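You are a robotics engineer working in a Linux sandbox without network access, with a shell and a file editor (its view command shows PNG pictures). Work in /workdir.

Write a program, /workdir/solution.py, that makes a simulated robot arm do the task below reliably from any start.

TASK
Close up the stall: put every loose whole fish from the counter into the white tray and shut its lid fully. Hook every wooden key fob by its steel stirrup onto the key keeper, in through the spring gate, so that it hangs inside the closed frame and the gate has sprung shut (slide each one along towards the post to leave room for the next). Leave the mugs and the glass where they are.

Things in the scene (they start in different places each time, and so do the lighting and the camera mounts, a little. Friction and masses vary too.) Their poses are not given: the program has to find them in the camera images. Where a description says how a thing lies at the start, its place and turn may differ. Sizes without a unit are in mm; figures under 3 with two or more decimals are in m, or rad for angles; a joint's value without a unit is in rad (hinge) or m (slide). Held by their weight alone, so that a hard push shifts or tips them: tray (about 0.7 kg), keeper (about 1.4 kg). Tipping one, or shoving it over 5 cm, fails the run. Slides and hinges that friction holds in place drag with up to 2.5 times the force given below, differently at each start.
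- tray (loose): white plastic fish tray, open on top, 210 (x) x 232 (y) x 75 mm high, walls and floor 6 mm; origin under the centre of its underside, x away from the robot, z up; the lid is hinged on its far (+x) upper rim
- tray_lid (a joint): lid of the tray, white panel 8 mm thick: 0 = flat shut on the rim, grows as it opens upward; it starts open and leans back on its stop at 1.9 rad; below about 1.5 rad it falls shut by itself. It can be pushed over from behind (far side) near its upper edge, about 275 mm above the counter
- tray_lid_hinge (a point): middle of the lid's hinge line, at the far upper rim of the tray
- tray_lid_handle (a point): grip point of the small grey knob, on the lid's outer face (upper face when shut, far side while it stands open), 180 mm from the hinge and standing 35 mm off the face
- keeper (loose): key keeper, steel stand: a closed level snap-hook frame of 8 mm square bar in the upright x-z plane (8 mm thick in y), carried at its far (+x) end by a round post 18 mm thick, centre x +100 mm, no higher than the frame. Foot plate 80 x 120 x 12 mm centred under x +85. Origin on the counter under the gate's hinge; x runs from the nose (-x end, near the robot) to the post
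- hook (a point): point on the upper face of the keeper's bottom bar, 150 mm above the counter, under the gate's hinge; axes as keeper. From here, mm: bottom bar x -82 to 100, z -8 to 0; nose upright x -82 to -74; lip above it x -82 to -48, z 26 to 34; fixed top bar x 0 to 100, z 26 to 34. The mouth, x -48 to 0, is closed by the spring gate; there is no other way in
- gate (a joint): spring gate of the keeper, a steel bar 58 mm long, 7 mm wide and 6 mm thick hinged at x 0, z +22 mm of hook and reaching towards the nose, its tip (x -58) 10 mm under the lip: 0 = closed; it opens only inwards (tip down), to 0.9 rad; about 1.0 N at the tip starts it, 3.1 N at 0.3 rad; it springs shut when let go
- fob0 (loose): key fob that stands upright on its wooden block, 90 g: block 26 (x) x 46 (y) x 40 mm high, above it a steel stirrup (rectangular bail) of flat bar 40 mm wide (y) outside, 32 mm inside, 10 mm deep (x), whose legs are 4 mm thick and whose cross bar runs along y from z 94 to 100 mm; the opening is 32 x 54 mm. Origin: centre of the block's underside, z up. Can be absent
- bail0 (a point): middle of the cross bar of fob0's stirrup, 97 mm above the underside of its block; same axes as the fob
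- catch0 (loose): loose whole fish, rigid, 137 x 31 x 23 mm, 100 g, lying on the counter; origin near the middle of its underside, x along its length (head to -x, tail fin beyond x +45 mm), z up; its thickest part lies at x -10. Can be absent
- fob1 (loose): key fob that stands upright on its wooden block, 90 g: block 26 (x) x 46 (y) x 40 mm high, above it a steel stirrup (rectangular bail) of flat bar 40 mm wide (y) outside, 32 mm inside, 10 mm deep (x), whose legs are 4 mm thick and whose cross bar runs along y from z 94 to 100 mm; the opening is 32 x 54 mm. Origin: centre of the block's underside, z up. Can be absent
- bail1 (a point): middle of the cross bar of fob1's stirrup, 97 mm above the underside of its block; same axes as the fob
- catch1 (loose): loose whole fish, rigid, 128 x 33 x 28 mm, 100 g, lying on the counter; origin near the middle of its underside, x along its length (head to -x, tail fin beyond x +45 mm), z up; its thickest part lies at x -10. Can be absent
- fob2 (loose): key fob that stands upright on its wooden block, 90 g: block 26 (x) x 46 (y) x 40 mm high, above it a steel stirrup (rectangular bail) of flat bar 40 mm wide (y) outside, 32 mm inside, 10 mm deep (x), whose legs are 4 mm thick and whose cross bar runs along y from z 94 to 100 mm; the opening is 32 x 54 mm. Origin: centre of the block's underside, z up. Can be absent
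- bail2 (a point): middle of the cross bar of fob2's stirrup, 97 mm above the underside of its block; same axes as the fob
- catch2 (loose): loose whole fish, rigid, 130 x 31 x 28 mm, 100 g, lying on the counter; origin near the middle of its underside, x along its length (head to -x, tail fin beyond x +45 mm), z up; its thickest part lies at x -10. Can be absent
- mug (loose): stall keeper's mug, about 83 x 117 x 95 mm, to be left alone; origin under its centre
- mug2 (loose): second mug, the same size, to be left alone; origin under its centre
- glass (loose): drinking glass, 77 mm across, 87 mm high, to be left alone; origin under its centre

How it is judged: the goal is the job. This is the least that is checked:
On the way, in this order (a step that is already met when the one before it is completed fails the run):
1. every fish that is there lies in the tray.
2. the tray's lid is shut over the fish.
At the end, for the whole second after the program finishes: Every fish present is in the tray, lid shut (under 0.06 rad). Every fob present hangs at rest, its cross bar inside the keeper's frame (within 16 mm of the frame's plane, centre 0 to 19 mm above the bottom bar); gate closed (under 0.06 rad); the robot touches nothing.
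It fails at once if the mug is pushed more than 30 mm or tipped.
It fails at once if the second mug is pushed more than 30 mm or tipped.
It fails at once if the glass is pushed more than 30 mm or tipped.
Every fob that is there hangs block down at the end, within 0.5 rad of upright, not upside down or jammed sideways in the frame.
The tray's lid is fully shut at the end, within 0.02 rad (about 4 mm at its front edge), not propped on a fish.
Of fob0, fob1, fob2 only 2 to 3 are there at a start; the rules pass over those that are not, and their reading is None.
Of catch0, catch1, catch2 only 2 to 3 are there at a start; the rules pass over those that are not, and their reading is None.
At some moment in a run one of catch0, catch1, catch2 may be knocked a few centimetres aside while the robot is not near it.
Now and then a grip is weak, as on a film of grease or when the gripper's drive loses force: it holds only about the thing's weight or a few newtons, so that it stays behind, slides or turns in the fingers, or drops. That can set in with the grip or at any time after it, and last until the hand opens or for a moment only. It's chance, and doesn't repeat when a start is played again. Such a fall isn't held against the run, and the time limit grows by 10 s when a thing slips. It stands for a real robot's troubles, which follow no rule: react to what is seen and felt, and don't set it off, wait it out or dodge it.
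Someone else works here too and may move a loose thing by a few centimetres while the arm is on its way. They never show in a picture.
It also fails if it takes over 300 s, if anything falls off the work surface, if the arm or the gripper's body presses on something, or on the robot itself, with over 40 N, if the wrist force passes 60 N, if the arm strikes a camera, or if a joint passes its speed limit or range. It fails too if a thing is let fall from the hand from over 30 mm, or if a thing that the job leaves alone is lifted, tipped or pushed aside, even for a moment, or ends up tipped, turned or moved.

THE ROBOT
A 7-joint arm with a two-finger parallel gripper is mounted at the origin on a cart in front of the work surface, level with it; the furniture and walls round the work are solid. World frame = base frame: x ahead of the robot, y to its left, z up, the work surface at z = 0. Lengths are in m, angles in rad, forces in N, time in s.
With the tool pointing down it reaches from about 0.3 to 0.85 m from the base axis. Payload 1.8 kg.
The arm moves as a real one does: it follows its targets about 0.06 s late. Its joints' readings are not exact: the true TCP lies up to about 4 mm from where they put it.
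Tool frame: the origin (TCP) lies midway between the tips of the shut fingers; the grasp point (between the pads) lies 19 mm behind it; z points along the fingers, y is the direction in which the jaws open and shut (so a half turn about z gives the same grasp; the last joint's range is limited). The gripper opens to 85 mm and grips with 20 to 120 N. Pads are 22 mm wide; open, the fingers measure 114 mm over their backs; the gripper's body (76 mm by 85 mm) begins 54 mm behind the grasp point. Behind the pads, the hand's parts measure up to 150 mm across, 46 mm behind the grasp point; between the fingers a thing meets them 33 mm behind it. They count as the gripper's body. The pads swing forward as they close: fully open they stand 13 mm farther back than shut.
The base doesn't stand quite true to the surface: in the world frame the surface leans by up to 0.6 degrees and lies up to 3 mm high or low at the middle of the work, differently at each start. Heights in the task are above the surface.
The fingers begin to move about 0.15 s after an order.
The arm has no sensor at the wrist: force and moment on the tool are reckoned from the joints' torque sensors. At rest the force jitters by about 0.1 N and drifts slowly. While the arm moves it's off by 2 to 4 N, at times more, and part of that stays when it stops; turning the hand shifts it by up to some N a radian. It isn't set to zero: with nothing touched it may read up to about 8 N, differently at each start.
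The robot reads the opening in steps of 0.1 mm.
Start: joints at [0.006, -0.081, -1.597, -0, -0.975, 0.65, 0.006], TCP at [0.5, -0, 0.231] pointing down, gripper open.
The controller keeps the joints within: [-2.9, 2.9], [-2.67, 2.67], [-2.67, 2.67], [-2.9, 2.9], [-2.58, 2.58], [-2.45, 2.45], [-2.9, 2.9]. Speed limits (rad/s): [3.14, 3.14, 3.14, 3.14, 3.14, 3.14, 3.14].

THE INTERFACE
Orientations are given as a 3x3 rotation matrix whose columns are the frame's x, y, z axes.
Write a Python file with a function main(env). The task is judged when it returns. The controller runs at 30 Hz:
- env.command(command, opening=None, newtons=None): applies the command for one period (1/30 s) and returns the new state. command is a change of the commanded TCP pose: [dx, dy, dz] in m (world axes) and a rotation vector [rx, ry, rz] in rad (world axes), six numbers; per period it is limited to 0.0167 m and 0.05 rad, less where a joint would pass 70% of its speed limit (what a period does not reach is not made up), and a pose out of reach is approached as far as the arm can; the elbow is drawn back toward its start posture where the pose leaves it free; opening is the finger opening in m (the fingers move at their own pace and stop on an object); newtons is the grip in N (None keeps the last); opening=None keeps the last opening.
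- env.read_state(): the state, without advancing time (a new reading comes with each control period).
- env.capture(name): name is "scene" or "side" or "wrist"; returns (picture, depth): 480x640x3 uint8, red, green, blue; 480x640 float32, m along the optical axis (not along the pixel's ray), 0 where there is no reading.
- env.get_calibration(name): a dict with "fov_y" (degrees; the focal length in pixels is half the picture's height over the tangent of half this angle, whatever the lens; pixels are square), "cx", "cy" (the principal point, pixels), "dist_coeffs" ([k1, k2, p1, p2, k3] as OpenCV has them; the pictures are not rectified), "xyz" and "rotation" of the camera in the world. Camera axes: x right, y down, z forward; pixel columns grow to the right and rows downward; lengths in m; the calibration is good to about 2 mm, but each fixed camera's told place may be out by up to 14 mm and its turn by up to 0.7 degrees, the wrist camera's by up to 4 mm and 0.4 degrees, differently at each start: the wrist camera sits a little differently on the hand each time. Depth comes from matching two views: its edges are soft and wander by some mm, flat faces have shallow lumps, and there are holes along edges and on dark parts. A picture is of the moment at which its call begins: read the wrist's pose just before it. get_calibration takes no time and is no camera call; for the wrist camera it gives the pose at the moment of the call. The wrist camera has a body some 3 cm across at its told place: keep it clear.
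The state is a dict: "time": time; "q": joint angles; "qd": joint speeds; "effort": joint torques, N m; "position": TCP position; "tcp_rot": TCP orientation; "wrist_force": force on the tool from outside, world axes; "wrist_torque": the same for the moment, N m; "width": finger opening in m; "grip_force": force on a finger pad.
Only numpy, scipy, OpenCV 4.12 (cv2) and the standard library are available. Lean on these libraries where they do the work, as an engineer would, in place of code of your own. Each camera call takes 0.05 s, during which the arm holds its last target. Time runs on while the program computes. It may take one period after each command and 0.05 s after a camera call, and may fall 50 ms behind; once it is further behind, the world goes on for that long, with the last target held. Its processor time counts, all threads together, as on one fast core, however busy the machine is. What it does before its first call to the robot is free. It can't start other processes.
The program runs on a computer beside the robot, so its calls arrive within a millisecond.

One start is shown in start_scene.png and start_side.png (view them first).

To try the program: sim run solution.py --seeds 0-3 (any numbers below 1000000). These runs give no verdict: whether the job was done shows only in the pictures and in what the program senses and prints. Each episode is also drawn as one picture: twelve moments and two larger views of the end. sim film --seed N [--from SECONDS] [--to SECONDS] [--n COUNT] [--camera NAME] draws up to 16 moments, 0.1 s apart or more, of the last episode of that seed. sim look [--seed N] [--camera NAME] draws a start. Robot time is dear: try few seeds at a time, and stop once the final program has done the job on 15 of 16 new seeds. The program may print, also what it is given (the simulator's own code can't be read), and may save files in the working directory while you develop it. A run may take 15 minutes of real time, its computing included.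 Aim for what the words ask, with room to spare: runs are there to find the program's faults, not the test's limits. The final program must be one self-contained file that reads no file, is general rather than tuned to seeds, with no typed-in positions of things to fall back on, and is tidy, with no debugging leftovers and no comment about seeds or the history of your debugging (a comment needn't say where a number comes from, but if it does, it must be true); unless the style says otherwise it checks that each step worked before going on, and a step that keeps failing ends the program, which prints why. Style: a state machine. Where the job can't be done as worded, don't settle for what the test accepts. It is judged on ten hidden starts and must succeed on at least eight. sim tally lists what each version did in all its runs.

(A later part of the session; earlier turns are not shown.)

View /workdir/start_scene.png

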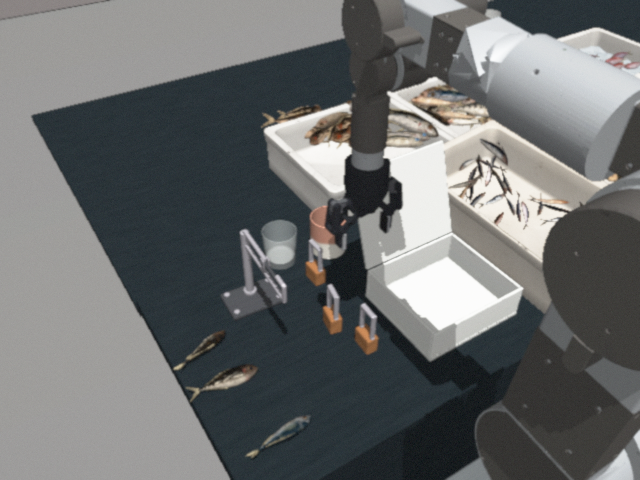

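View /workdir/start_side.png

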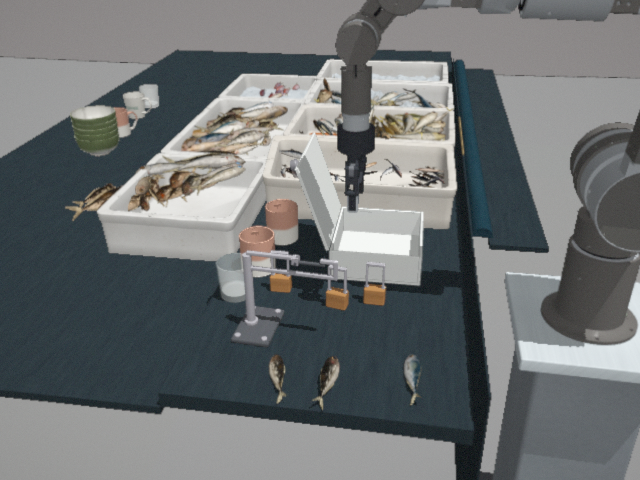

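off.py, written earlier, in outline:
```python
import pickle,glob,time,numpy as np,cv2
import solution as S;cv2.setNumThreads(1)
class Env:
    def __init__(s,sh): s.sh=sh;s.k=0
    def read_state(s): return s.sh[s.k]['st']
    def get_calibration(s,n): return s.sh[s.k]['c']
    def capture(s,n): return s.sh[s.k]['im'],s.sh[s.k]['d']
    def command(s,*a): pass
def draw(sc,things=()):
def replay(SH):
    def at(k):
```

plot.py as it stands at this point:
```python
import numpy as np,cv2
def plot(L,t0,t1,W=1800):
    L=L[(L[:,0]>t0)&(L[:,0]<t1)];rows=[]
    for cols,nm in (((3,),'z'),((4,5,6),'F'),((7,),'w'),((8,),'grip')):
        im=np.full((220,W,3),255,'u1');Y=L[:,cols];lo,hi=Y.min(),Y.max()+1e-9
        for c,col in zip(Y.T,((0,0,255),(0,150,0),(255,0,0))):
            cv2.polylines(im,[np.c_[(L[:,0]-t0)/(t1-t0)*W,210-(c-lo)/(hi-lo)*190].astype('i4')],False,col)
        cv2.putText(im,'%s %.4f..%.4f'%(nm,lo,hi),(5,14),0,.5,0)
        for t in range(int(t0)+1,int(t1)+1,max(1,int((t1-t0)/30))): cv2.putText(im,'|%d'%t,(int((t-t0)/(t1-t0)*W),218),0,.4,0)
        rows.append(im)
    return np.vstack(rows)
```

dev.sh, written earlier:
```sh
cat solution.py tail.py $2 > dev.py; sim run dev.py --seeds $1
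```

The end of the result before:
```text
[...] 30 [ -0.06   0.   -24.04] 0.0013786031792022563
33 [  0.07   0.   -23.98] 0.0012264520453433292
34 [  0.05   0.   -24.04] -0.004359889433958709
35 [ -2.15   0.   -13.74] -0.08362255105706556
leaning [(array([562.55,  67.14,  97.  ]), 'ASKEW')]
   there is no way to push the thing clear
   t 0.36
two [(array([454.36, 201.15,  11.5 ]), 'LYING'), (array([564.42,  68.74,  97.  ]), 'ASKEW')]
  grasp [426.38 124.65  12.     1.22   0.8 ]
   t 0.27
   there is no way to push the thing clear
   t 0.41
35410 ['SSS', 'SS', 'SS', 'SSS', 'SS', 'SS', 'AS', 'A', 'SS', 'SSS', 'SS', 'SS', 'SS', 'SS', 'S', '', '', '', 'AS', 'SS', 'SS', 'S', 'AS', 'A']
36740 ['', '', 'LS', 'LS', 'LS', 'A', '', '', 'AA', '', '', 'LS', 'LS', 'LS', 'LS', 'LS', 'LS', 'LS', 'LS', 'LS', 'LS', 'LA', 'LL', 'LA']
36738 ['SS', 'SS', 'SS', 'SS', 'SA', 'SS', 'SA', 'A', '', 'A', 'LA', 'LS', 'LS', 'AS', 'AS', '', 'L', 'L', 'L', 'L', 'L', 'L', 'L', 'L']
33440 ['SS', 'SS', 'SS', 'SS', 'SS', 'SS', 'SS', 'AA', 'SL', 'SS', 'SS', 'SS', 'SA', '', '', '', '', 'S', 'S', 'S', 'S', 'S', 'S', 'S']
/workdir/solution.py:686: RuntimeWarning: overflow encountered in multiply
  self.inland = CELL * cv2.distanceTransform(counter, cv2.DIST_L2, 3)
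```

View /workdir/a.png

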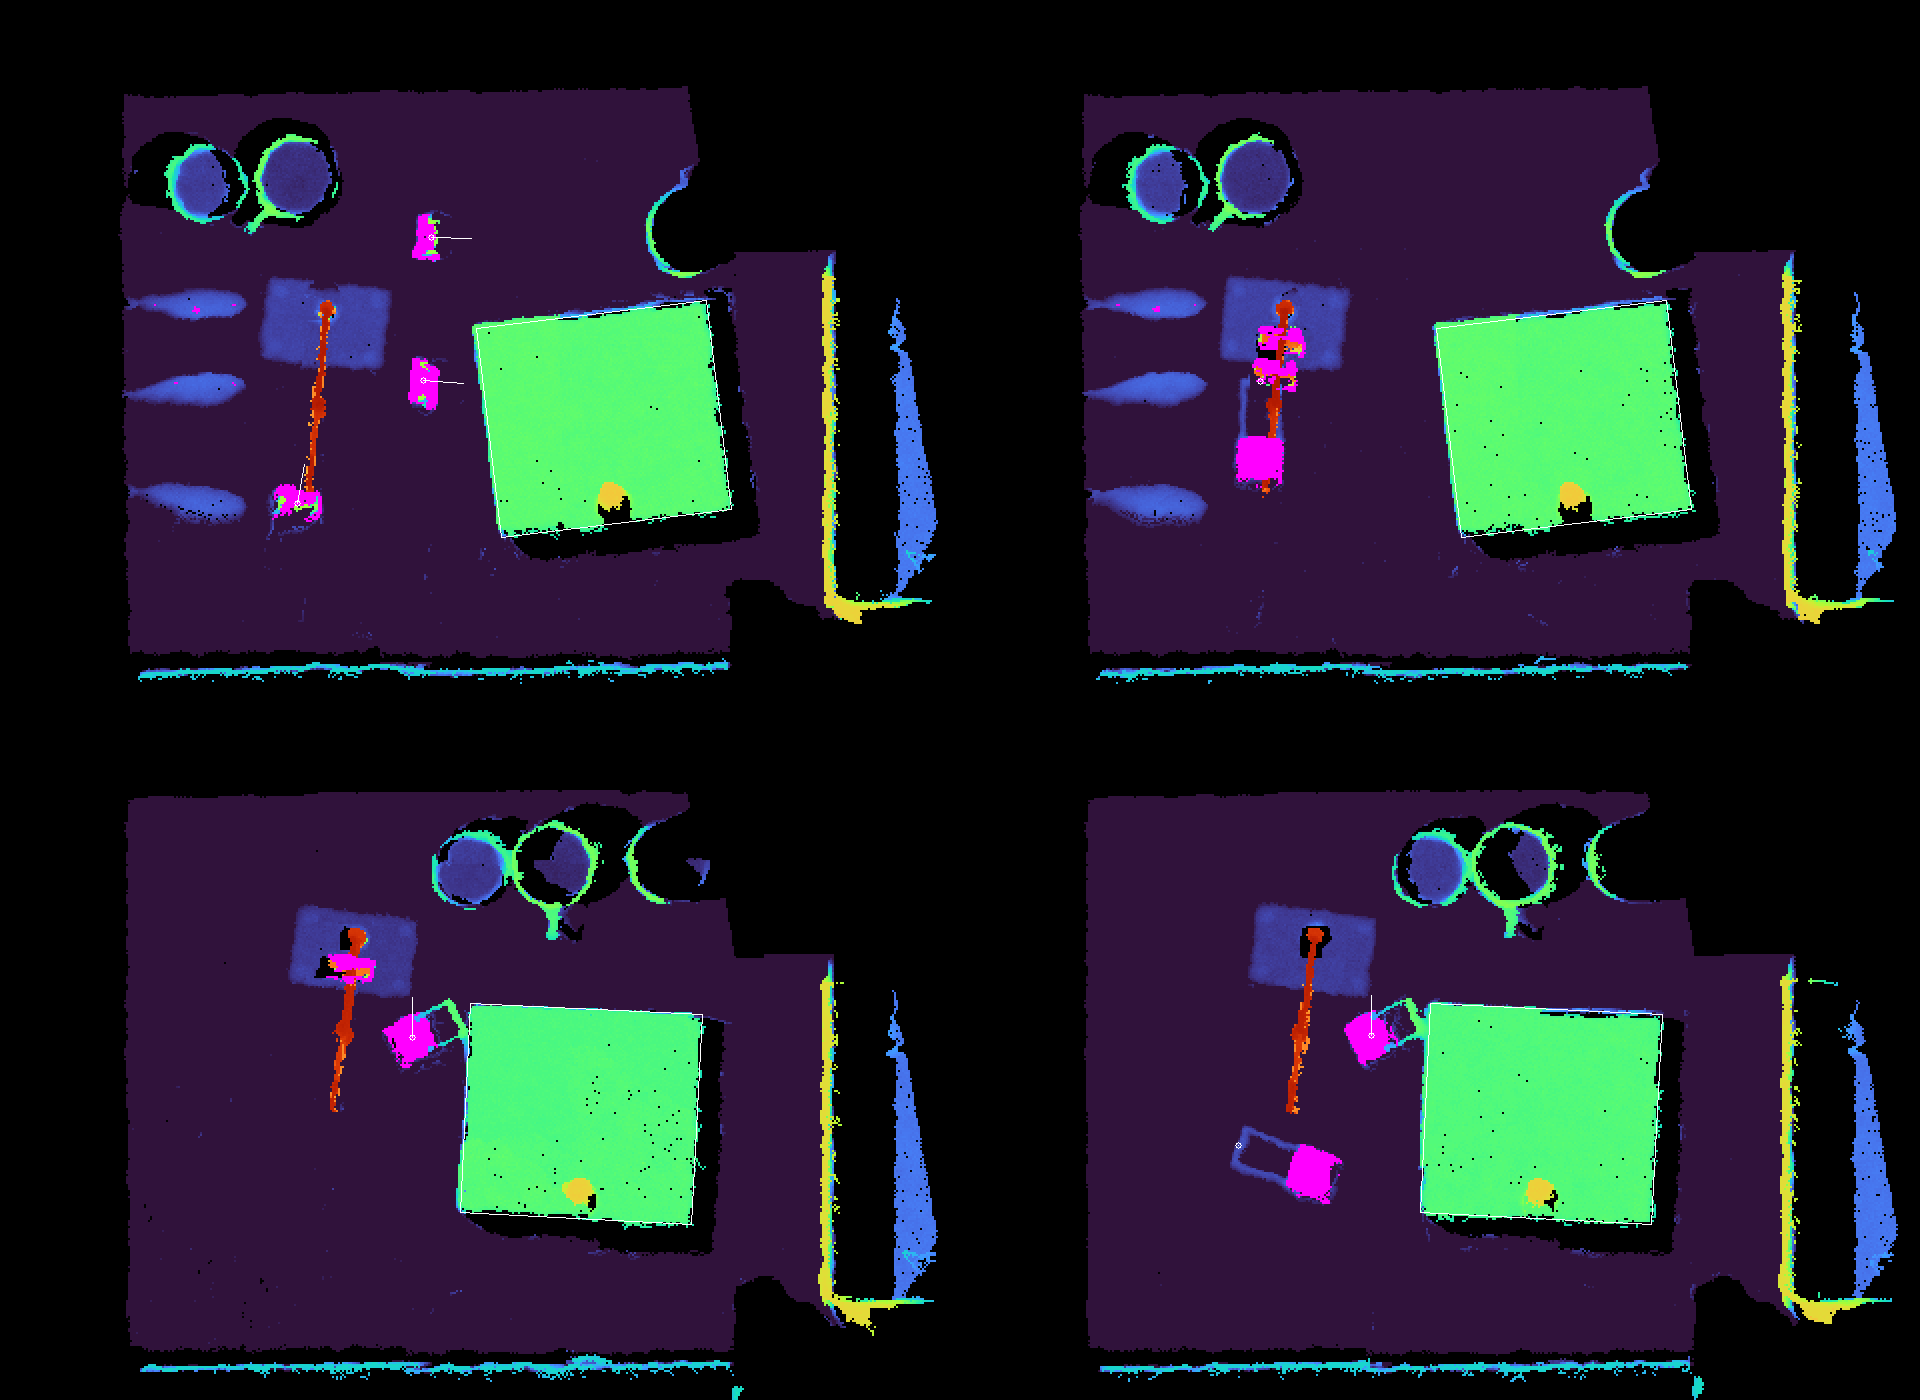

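```bash
cd /workdir; rm d/r_* d/l_*; time sh dev.sh 10-17 > o1.txt; grep -v "choose\|survey $\|press_gate\|calibrate" o1.txt | cut -c1-170
```

```text
seed 10: ran (108.12 s, 3.38 s of it while the program computed)
  peaks (forces smoothed over 0.04 s; joint_speed as a share of its limit): {'wrist_N': 5.95, 'joint_speed': 0.59}; upsets: ['catch0 knocked at 20.8 s']
  printed:
    tag 36222
    6.1 #6 pick_fish [417.82 280.59  49.    -1.5    0.  ] 26.8 None
    12.4 #8 stow_fish 0.94
    22.0 #10 pick_fish [506.58 288.81  49.    -1.57   0.  ] 24.5 None
    28.0 #12 stow_fish 1.9
    43.4 #17 shut_lid 
    55.6 #23 pick_fob [516.47  59.92  95.03   1.49   0.  ] 38.8 [  0.88   0.   -23.22]
    61.1 #25 bring_fob [-37.97   0.03  43.2 ] [  1.05   0.   -23.29] -0.004 [517.66 171.61 149.45] -0.008
    68.9 #29 latch [-67.1   -0.05  13.15] [  0.83   0.   -18.39] -0.008 [517.66 171.61 149.45] -0.008
    70.5 #30 hang_fob [65.08  3.62] [519.97 169.31 148.71]
    77.0 #31 pick_fob [573.04   2.28  94.89   1.52   0.  ] 38.9 [  0.93   0.   -23.37]
    82.6 #33 bring_fob [-37.92  -0.13  43.21] [  1.05   0.   -18.57] -0.006 [517.59 171.57 149.42] -0.009
    91.0 #37 latch [-67.03  -0.09  13.16] [  0.99   0.   -18.63] -0.004 [517.59 171.57 149.42] -0.009
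    92.7 #38 hang_fob [30.9   3.2  66.5   3.21] [519.06 169.23 148.77]
    104.4 #43 inspect [31.25  2.91 66.83  3.24] [518.77 169.22 148.78]
    Done: 2 fish under the shut lid, 2 fobs on the keeper.
    dips [66.17 83.58]
    real 323 captures 44 44
seed 11: ran (138.05 s, 4.75 s of it while the program computed)
  peaks (forces smoothed over 0.04 s; joint_speed as a share of its limit): {'wrist_N': 4.11, 'joint_speed': 0.44}; upsets: ['catch2 knocked at 28.1 s']
  printed:
    tag 34792
    6.3 #6 pick_fish [412.6  278.7   49.     1.47   0.  ] 25.1 None
    12.4 #8 stow_fish 0.88
    20.7 #10 pick_fish [510.78 285.17  49.     1.78   0.  ] 26.8 None
    26.6 #12 stow_fish 1.84
    35 s, PICK_FISH: the fish has turned in the fingers
    43.1 #17 recover 
    53.3 #20 pick_fish [634.58 270.04  49.     1.56   0.  ] 27.0 None
    59.5 #22 stow_fish 2.74
    73.6 #27 shut_lid 
    85.8 #33 pick_fob [457.64  34.97  94.94  -1.21   0.  ] 38.9 [  0.51   0.   -23.71]
    91.2 #35 bring_fob [-37.92  -0.06  43.21] [  0.45   0.   -23.71] 0.006 [592.89 105.03 149.72] 0.147
    98.8 #39 latch [-67.01   0.03  13.18] [  0.59   0.   -23.7 ] 0.003 [592.89 105.03 149.72] 0.147
    100.4 #40 hang_fob [68.21  3.01] [593.22 102.52 148.97]
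    106.5 #41 pick_fob [603.07  -7.36  94.34   1.7    0.  ] 38.9 [  0.44   0.   -23.78]
    112.1 #43 bring_fob [-37.94   0.12  43.2 ] [  0.44   0.   -23.84] 0.007 [592.89 104.99 149.68] 0.146
    120.4 #47 latch [-67.12  -0.05  13.18] [  0.5    0.   -23.83] 0.008 [592.89 104.99 149.68] 0.146
    122.1 #48 hang_fob [36.25  3.05 69.05  3.1 ] [592.67 102.66 148.94]
    134.3 #53 inspect [35.71  2.95 68.82  3.1 ] [593.23 102.18 148.89]
    Done: 3 fish under the shut lid, 2 fobs on the keeper.
    dips []
    real 408 captures 54 69
seed 12: ran (64.69 s, 4.58 s of it while the program computed)
  peaks (forces smoothed over 0.04 s; joint_speed as a share of its limit): {'wrist_N': 4.07, 'joint_speed': 0.62}; upsets: ['catch0 knocked at 16.7 s']
  printed:
    tag 35771
    6.2 #6 pick_fish [407.51 283.51  49.    -1.31   0.  ] 26.7 None
    12.5 #8 stow_fish 1.1
    21 s, PICK_FISH: there is no room for the hand round the thing
    26 s, NUDGE: there is no way to push the thing clear
    26.4 #11 recover 
    34 s, PICK_FISH: there is no room for the hand round the thing
    37 s, NUDGE: there is no way to push the thing clear
    36.7 #15 recover 
    43 s, PICK_FISH: there is no room for the hand round the thing
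    45 s, NUDGE: there is no way to push the thing clear
    45.5 #19 recover 
    52 s, PICK_FISH: there is no room for the hand round the thing
    54 s, NUDGE: there is no way to push the thing clear
    54.4 #23 recover 
    61 s, PICK_FISH: there is no room for the hand round the thing
    Stopped: PICK_FISH keeps failing: there is no room for the hand round the thing.
    dips []
    real 190 captures 27 30
seed 13: ran (111.51 s, 3.12 s of it while the program computed)
  peaks (forces smoothed over 0.04 s; joint_speed as a share of its limit): {'wrist_N': 6.5, 'joint_speed': 0.56}; upsets: ['catch0 was moved 32 mm at 7.7 s', 'catch0 kno
  printed:
    tag 37459
    6.0 #6 pick_fish [511.08 247.71  49.     1.63   0.  ] 26.7 None
    16.7 #9 stow_fish 0.98
    25.8 #11 pick_fish [619.46 281.54  49.     1.85   0.  ] 25.0 None
    31.9 #13 stow_fish 1.82
    47.7 #18 shut_lid 
    59.7 #24 pick_fob [485.01  37.37  93.57   1.24   0.  ] 38.9 [  0.55   0.   -23.06]
    64.7 #26 bring_fob [-37.93   0.04  43.21] [  0.57   0.   -23.11] 0.008 [563.91 172.29 148.37] 0.135
    72.2 #30 latch [-67.14   0.05  13.04] [  0.41   0.   -23.01] 0.013 [563.91 172.29 148.37] 0.135
    73.8 #31 hang_fob [67.12  3.25] [565.52 170.09 147.61]
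    80.2 #32 pick_fob [551.72  -3.03  92.85   1.47   0.  ] 38.8 [ -0.2   0.  -23.2]
    85.5 #34 bring_fob [-37.96   0.17  43.2 ] [  0.88   0.   -23.09] 0.013 [563.89 172.48 148.44] 0.137
    94.0 #38 latch [-67.02  -0.05  13.15] [  1.06   0.   -23.08] 0.012 [563.89 172.48 148.44] 0.137
    95.7 #39 hang_fob [33.11  3.26 67.01  3.17] [565.93 169.84 147.55]
    107.7 #44 inspect [33.48  3.2  67.15  3.2 ] [565.65 169.62 147.48]
    Done: 2 fish under the shut lid, 2 fobs on the keeper.
    dips []
    real 334 captures 45 56
seed 14: ran (108.78 s, 3.45 s of it while the program computed)
  peaks (forces smoothed over 0.04 s; joint_speed as a share of its limit): {'wrist_N': 5.93, 'joint_speed': 0.42}; upsets: ['catch2 knocked at 52.5 s']
  printed:
    tag 37102
    6.2 #6 pick_fish [425.16 256.51  49.     1.49   0.  ] 26.8 None
    12.4 #8 stow_fish 1.09
    21.5 #10 pick_fish [628.39 287.54  49.     1.87   0.  ] 24.6 None
    27.5 #12 stow_fish 2.0
    44.2 #17 shut_lid 
    56.4 #23 pick_fob [451.12  70.06  95.27  -1.45   0.  ] 38.8 [ -0.76   0.   -23.27]
    61.9 #25 bring_fob [-38.     0.18  43.2 ] [ -0.9    0.   -23.29] 0.013 [539.97 177.17 149.27] 0.003
    69.5 #29 latch [-67.09  -0.12  13.13] [ -0.72   0.   -23.21] 0.008 [539.97 177.17 149.27] 0.003
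    71.1 #30 hang_fob [67.73  2.98] [540.79 174.73 148.54]
    77.3 #31 pick_fob [663.75  64.96  94.22  -1.38   0.  ] 38.9 [  0.46   0.   -23.37]
    82.7 #33 bring_fob [-37.84  -0.29  43.22] [  0.63   0.   -18.5 ] -0.008 [539.87 176.99 149.43] 0.004
    91.4 #37 latch [-67.1   -0.16  13.15] [  0.46   0.   -18.47] -0.004 [539.87 176.99 149.43] 0.004
    93.1 #38 hang_fob [34.09  3.53 67.78  2.89] [541.2  174.67 148.57]
    105.0 #43 inspect [33.78  3.62 68.04  3.28] [540.55 174.64 148.49]
    Done: 2 fish under the shut lid, 2 fobs on the keeper.
    dips [84.4]
    real 319 captures 44 46
seed 15: ran (131.52 s, 3.86 s of it while the program computed)
  peaks (forces smoothed over 0.04 s; joint_speed as a share of its limit): {'wrist_N': 6.58, 'joint_speed': 0.6}; upsets: ['catch2 knocked at 37.9 s']
  printed:
    tag 37342
    6.2 #6 pick_fish [423.26 291.74  49.    -1.52   0.  ] 26.6 None
    12.6 #8 stow_fish 1.17
    22.6 #10 pick_fish [599.27 282.34  49.    -1.58   0.  ] 26.4 None
    28.8 #12 stow_fish 2.21
    44.9 #17 shut_lid 
    57.2 #23 pick_fob [433.94  56.68  95.68  -1.45   0.  ] 38.8 [  0.01   0.   -23.12]
    62.6 #25 bring_fob [-37.97   0.05  43.2 ] [  0.09   0.   -23.16] -0.005 [513.86 176.26 149.72] 0.0
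    70.6 #29 latch [-67.04  -0.01  13.22] [  0.08   0.   -23.19] -0.002 [513.86 176.26 149.72] 0.0
    72.2 #30 hang_fob [66.78  3.09] [514.23 173.93 149.62]
    79.0 #31 pick_fob [651.45  42.62  95.93   1.42   0.  ] 38.8 [  1.7    0.   -23.49]
    84.5 #33 bring_fob [-38.     0.09  43.2 ] [  1.84   0.   -23.55] -0.013 [514.54 176.34 149.7 ] 0.001
    93.6 #37 latch [-66.99  -0.01  13.15] [  1.68   0.   -23.56] -0.014 [514.54 176.34 149.7 ] 0.001
    95.2 #38 hang_fob [32.78  3.22 66.48  3.14] [515.01 174.08 149.58]
    101.0 #39 pick_fob [550.39  26.35  95.83   1.34   0.  ] 38.9 [  1.06   0.   -23.43]
    106.3 #41 bring_fob [-38.01   0.14  43.2 ] [  0.95   0.   -23.49] -0.012 [514.15 176.04 149.6 ] -0.005
    114.6 #45 latch [-67.28  -0.02  13.16] [  0.89   0.   -23.47] -0.011 [514.15 176.04 149.6 ] -0.005
    116.2 #46 hang_fob [-0.86  3.26 32.7   3.36 66.59  3.31] [514.99 173.88 149.54]
    127.8 #51 inspect [-0.83  3.41 33.38  3.28 66.92  3.52] [514.14 173.94 149.61]
    Done: 2 fish under the shut lid, 3 fobs on the keeper.
    dips []
    real 513 captures 52 95
seed 16: ran (109.82 s, 3.36 s of it while the program computed)
  peaks (forces smoothed over 0.04 s; joint_speed as a share of its limit): {'wrist_N': 4.84, 'joint_speed': 0.58}; upsets: ['tray was moved 20 mm at 15.5 s']
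  printed:
    tag 37767
    6.2 #6 pick_fish [520.96 286.79  49.    -1.19   0.  ] 26.6 None
    12.2 #8 stow_fish 1.0
    23.0 #10 pick_fish [619.24 290.83  49.    -1.28   0.  ] 24.3 None
    29.0 #12 stow_fish 1.86
    45.1 #17 shut_lid 
    57.5 #23 pick_fob [565.44  25.57  93.47  -1.75   0.  ] 38.8 [  0.15   0.   -23.18]
    63.1 #25 bring_fob [-37.98   0.12  43.22] [  0.21   0.   -23.18] 0.006 [566.98 159.89 148.18] -0.126
    71.0 #29 latch [-66.99  -0.04  13.13] [  0.34   0.   -23.15] 0.001 [566.98 159.89 148.18] -0.126
    72.6 #30 hang_fob [67.04  3.28] [567.33 157.15 147.94]
    79.1 #31 pick_fob [447.4   35.65  93.66  -1.62   0.  ] 38.8 [ -0.39   0.   -23.1 ]
    84.6 #33 bring_fob [-37.94   0.03  43.22] [ -0.33   0.   -20.28] 0.003 [566.84 159.84 148.15] -0.127
    92.6 #37 latch [-67.01  -0.03  13.15] [ -0.39   0.   -20.24] 0.008 [566.84 159.84 148.15] -0.127
    94.3 #38 hang_fob [33.32  3.48 66.52  3.46] [566.89 157.21 147.93]
    106.1 #43 inspect [32.43  3.56 66.91  3.3 ] [567.25 156.89 148.  ]
    Done: 2 fish under the shut lid, 2 fobs on the keeper.
    dips [87.12]
    real 352 captures 44 56
seed 17: ran (139.98 s, 4.12 s of it while the program computed)
  peaks (forces smoothed over 0.04 s; joint_speed as a share of its limit): {'wrist_N': 6.47, 'joint_speed': 0.45}; upsets: ['catch1 knocked at 51.7 s']
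  printed:
    tag 34606
    6.0 #6 pick_fish [422.85 290.61  49.     1.39   0.  ] 26.8 None
    12.1 #8 stow_fish 0.97
    21.2 #10 pick_fish [513.43 277.02  49.     1.75   0.  ] 26.7 None
    27.2 #12 stow_fish 1.95
    37.1 #14 pick_fish [588.71 241.57  49.     2.1    0.  ] 24.9 None
    42.9 #16 stow_fish 2.83
    57.3 #21 shut_lid 
    69 s, PICK_FOB: the fob has shifted in the fingers
    74.4 #29 recover 
    86.7 #33 pick_fob [496.82  20.19  93.57   1.42   0.  ] 38.8 [ -0.58   0.   -23.5 ]
    92.0 #35 bring_fob [-37.99  -0.06  43.2 ] [  0.39   0.   -23.4 ] 0.003 [496.62 132.33 148.97] 0.08
    100.7 #39 latch [-67.12   0.04  13.13] [  0.28   0.   -23.36] 0.011 [496.62 132.33 148.97] 0.08
    102.4 #40 hang_fob [67.67  3.23] [497.42 129.92 148.32]
    108.9 #41 pick_fob [616.01  24.41  93.14   1.24   0.  ] 38.8 [  0.73   0.   -23.44]
    114.2 #43 bring_fob [-37.95  -0.25  43.21] [  0.78   0.   -23.47] 0.009 [496.79 132.19 148.98] 0.077
    122.7 #47 latch [-67.28  -0.01  13.2 ] [  0.55   0.   -23.54] 0.01 [496.79 132.19 148.98] 0.077
    124.4 #48 hang_fob [33.97  3.14 66.55  3.32] [498.11 130.22 148.36]
    136.2 #53 inspect [33.87  3.32 66.84  3.34] [498.16 129.92 148.3 ]
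    Done: 3 fish under the shut lid, 2 fobs on the keeper.
    dips [73.94]
    real 482 captures 54 52
seed 10 drawn, picture: /workdir/pics/film_26_10.png
seed 11 drawn, picture: /workdir/pics/film_26_11.png
seed 12 drawn, picture: /workdir/pics/film_26_12.png
seed 13 drawn, picture: /workdir/pics/film_26_13.png
seed 14 drawn, picture: /workdir/pics/film_26_14.png
seed 15 drawn, picture: /workdir/pics/film_26_15.png
seed 16 drawn, picture: /workdir/pics/film_26_16.png
seed 17 drawn, picture: /workdir/pics/film_26_17.png
8 run

real	15m37.684s
user	0m0.073s
sys	0m0.019s
```

```bash
cd /workdir; sed -n '/seed 12: ran/,/seed 13: ran/p' o1.txt | grep choose; cat > t3.py <<'E'
from off import *
from plot import *
A=load(35771);j,at=replay(A);sc=j.scene
for k in range(3,6): sc.add(at(k))
sc.clear()
for k in range(11,15): sc.add(at(k))
sc.find_edges();fs=sc.loose_fish();print([(f.pose.p,f.pose.yaw,f.top) for f in fs],sc.keeper.p)
B=load(34792);C=load(34606)
cv2.imwrite('a.png',np.vstack([np.hstack([draw(sc,[f.pose for f in fs]),np.pad(A[14]['im'][...,::-1],((0,220),(0,320),(0,0)))]),np.hstack([s['im'][...,::-1] for s in (B[15],B[16],C[28])])]))
cv2.imwrite('b.png',np.vstack([plot(np.load('d/l_34792.npy'),37,47),plot(np.load('d/l_34606.npy'),71,81)]))
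j,at=replay(B)
for k in (7,11,15,16,21):
  v=at(k);a=v.in_tool[S.within(v.in_tool,(16,-8,-60),(40,8,35))];print(k,B[k]['state'],len(a),np.median(a[:,2]) if len(a) else 0)
E
python3 t3.py
```

View /workdir/a.png

View /workdir/b.png

```text
    6.1 #6 choose [402.5  278.57   0.  ] 21.943636
    21.2 #10 choose [520.3  289.57   0.  ] 24.397655
    33.9 #14 choose [581.64 287.58   0.  ] 23.950432
    42.9 #18 choose [582.65 285.13   0.  ] 24.075966
    51.8 #22 choose [581.55 288.24   0.  ] 23.804361
    60.7 #26 choose [582.01 287.7    0.  ] 24.011148
[(array([584.01, 288.35,   0.  ]), np.float64(1.4506207804666178), np.float32(24.018293)), (array([614.27, 294.65,   0.  ]), np.float64(1.521808145073827), np.float32(22.629278))] [541.52 191.45 147.96]
7 pick_fish 3718 -14.882576861858256
11 pick_fish 4006 -15.207063886612364
15 pick_fish 0 0
16 pick_fish 1694 -22.8825451044957
21 pick_fish 4119 -15.072337050349484
```

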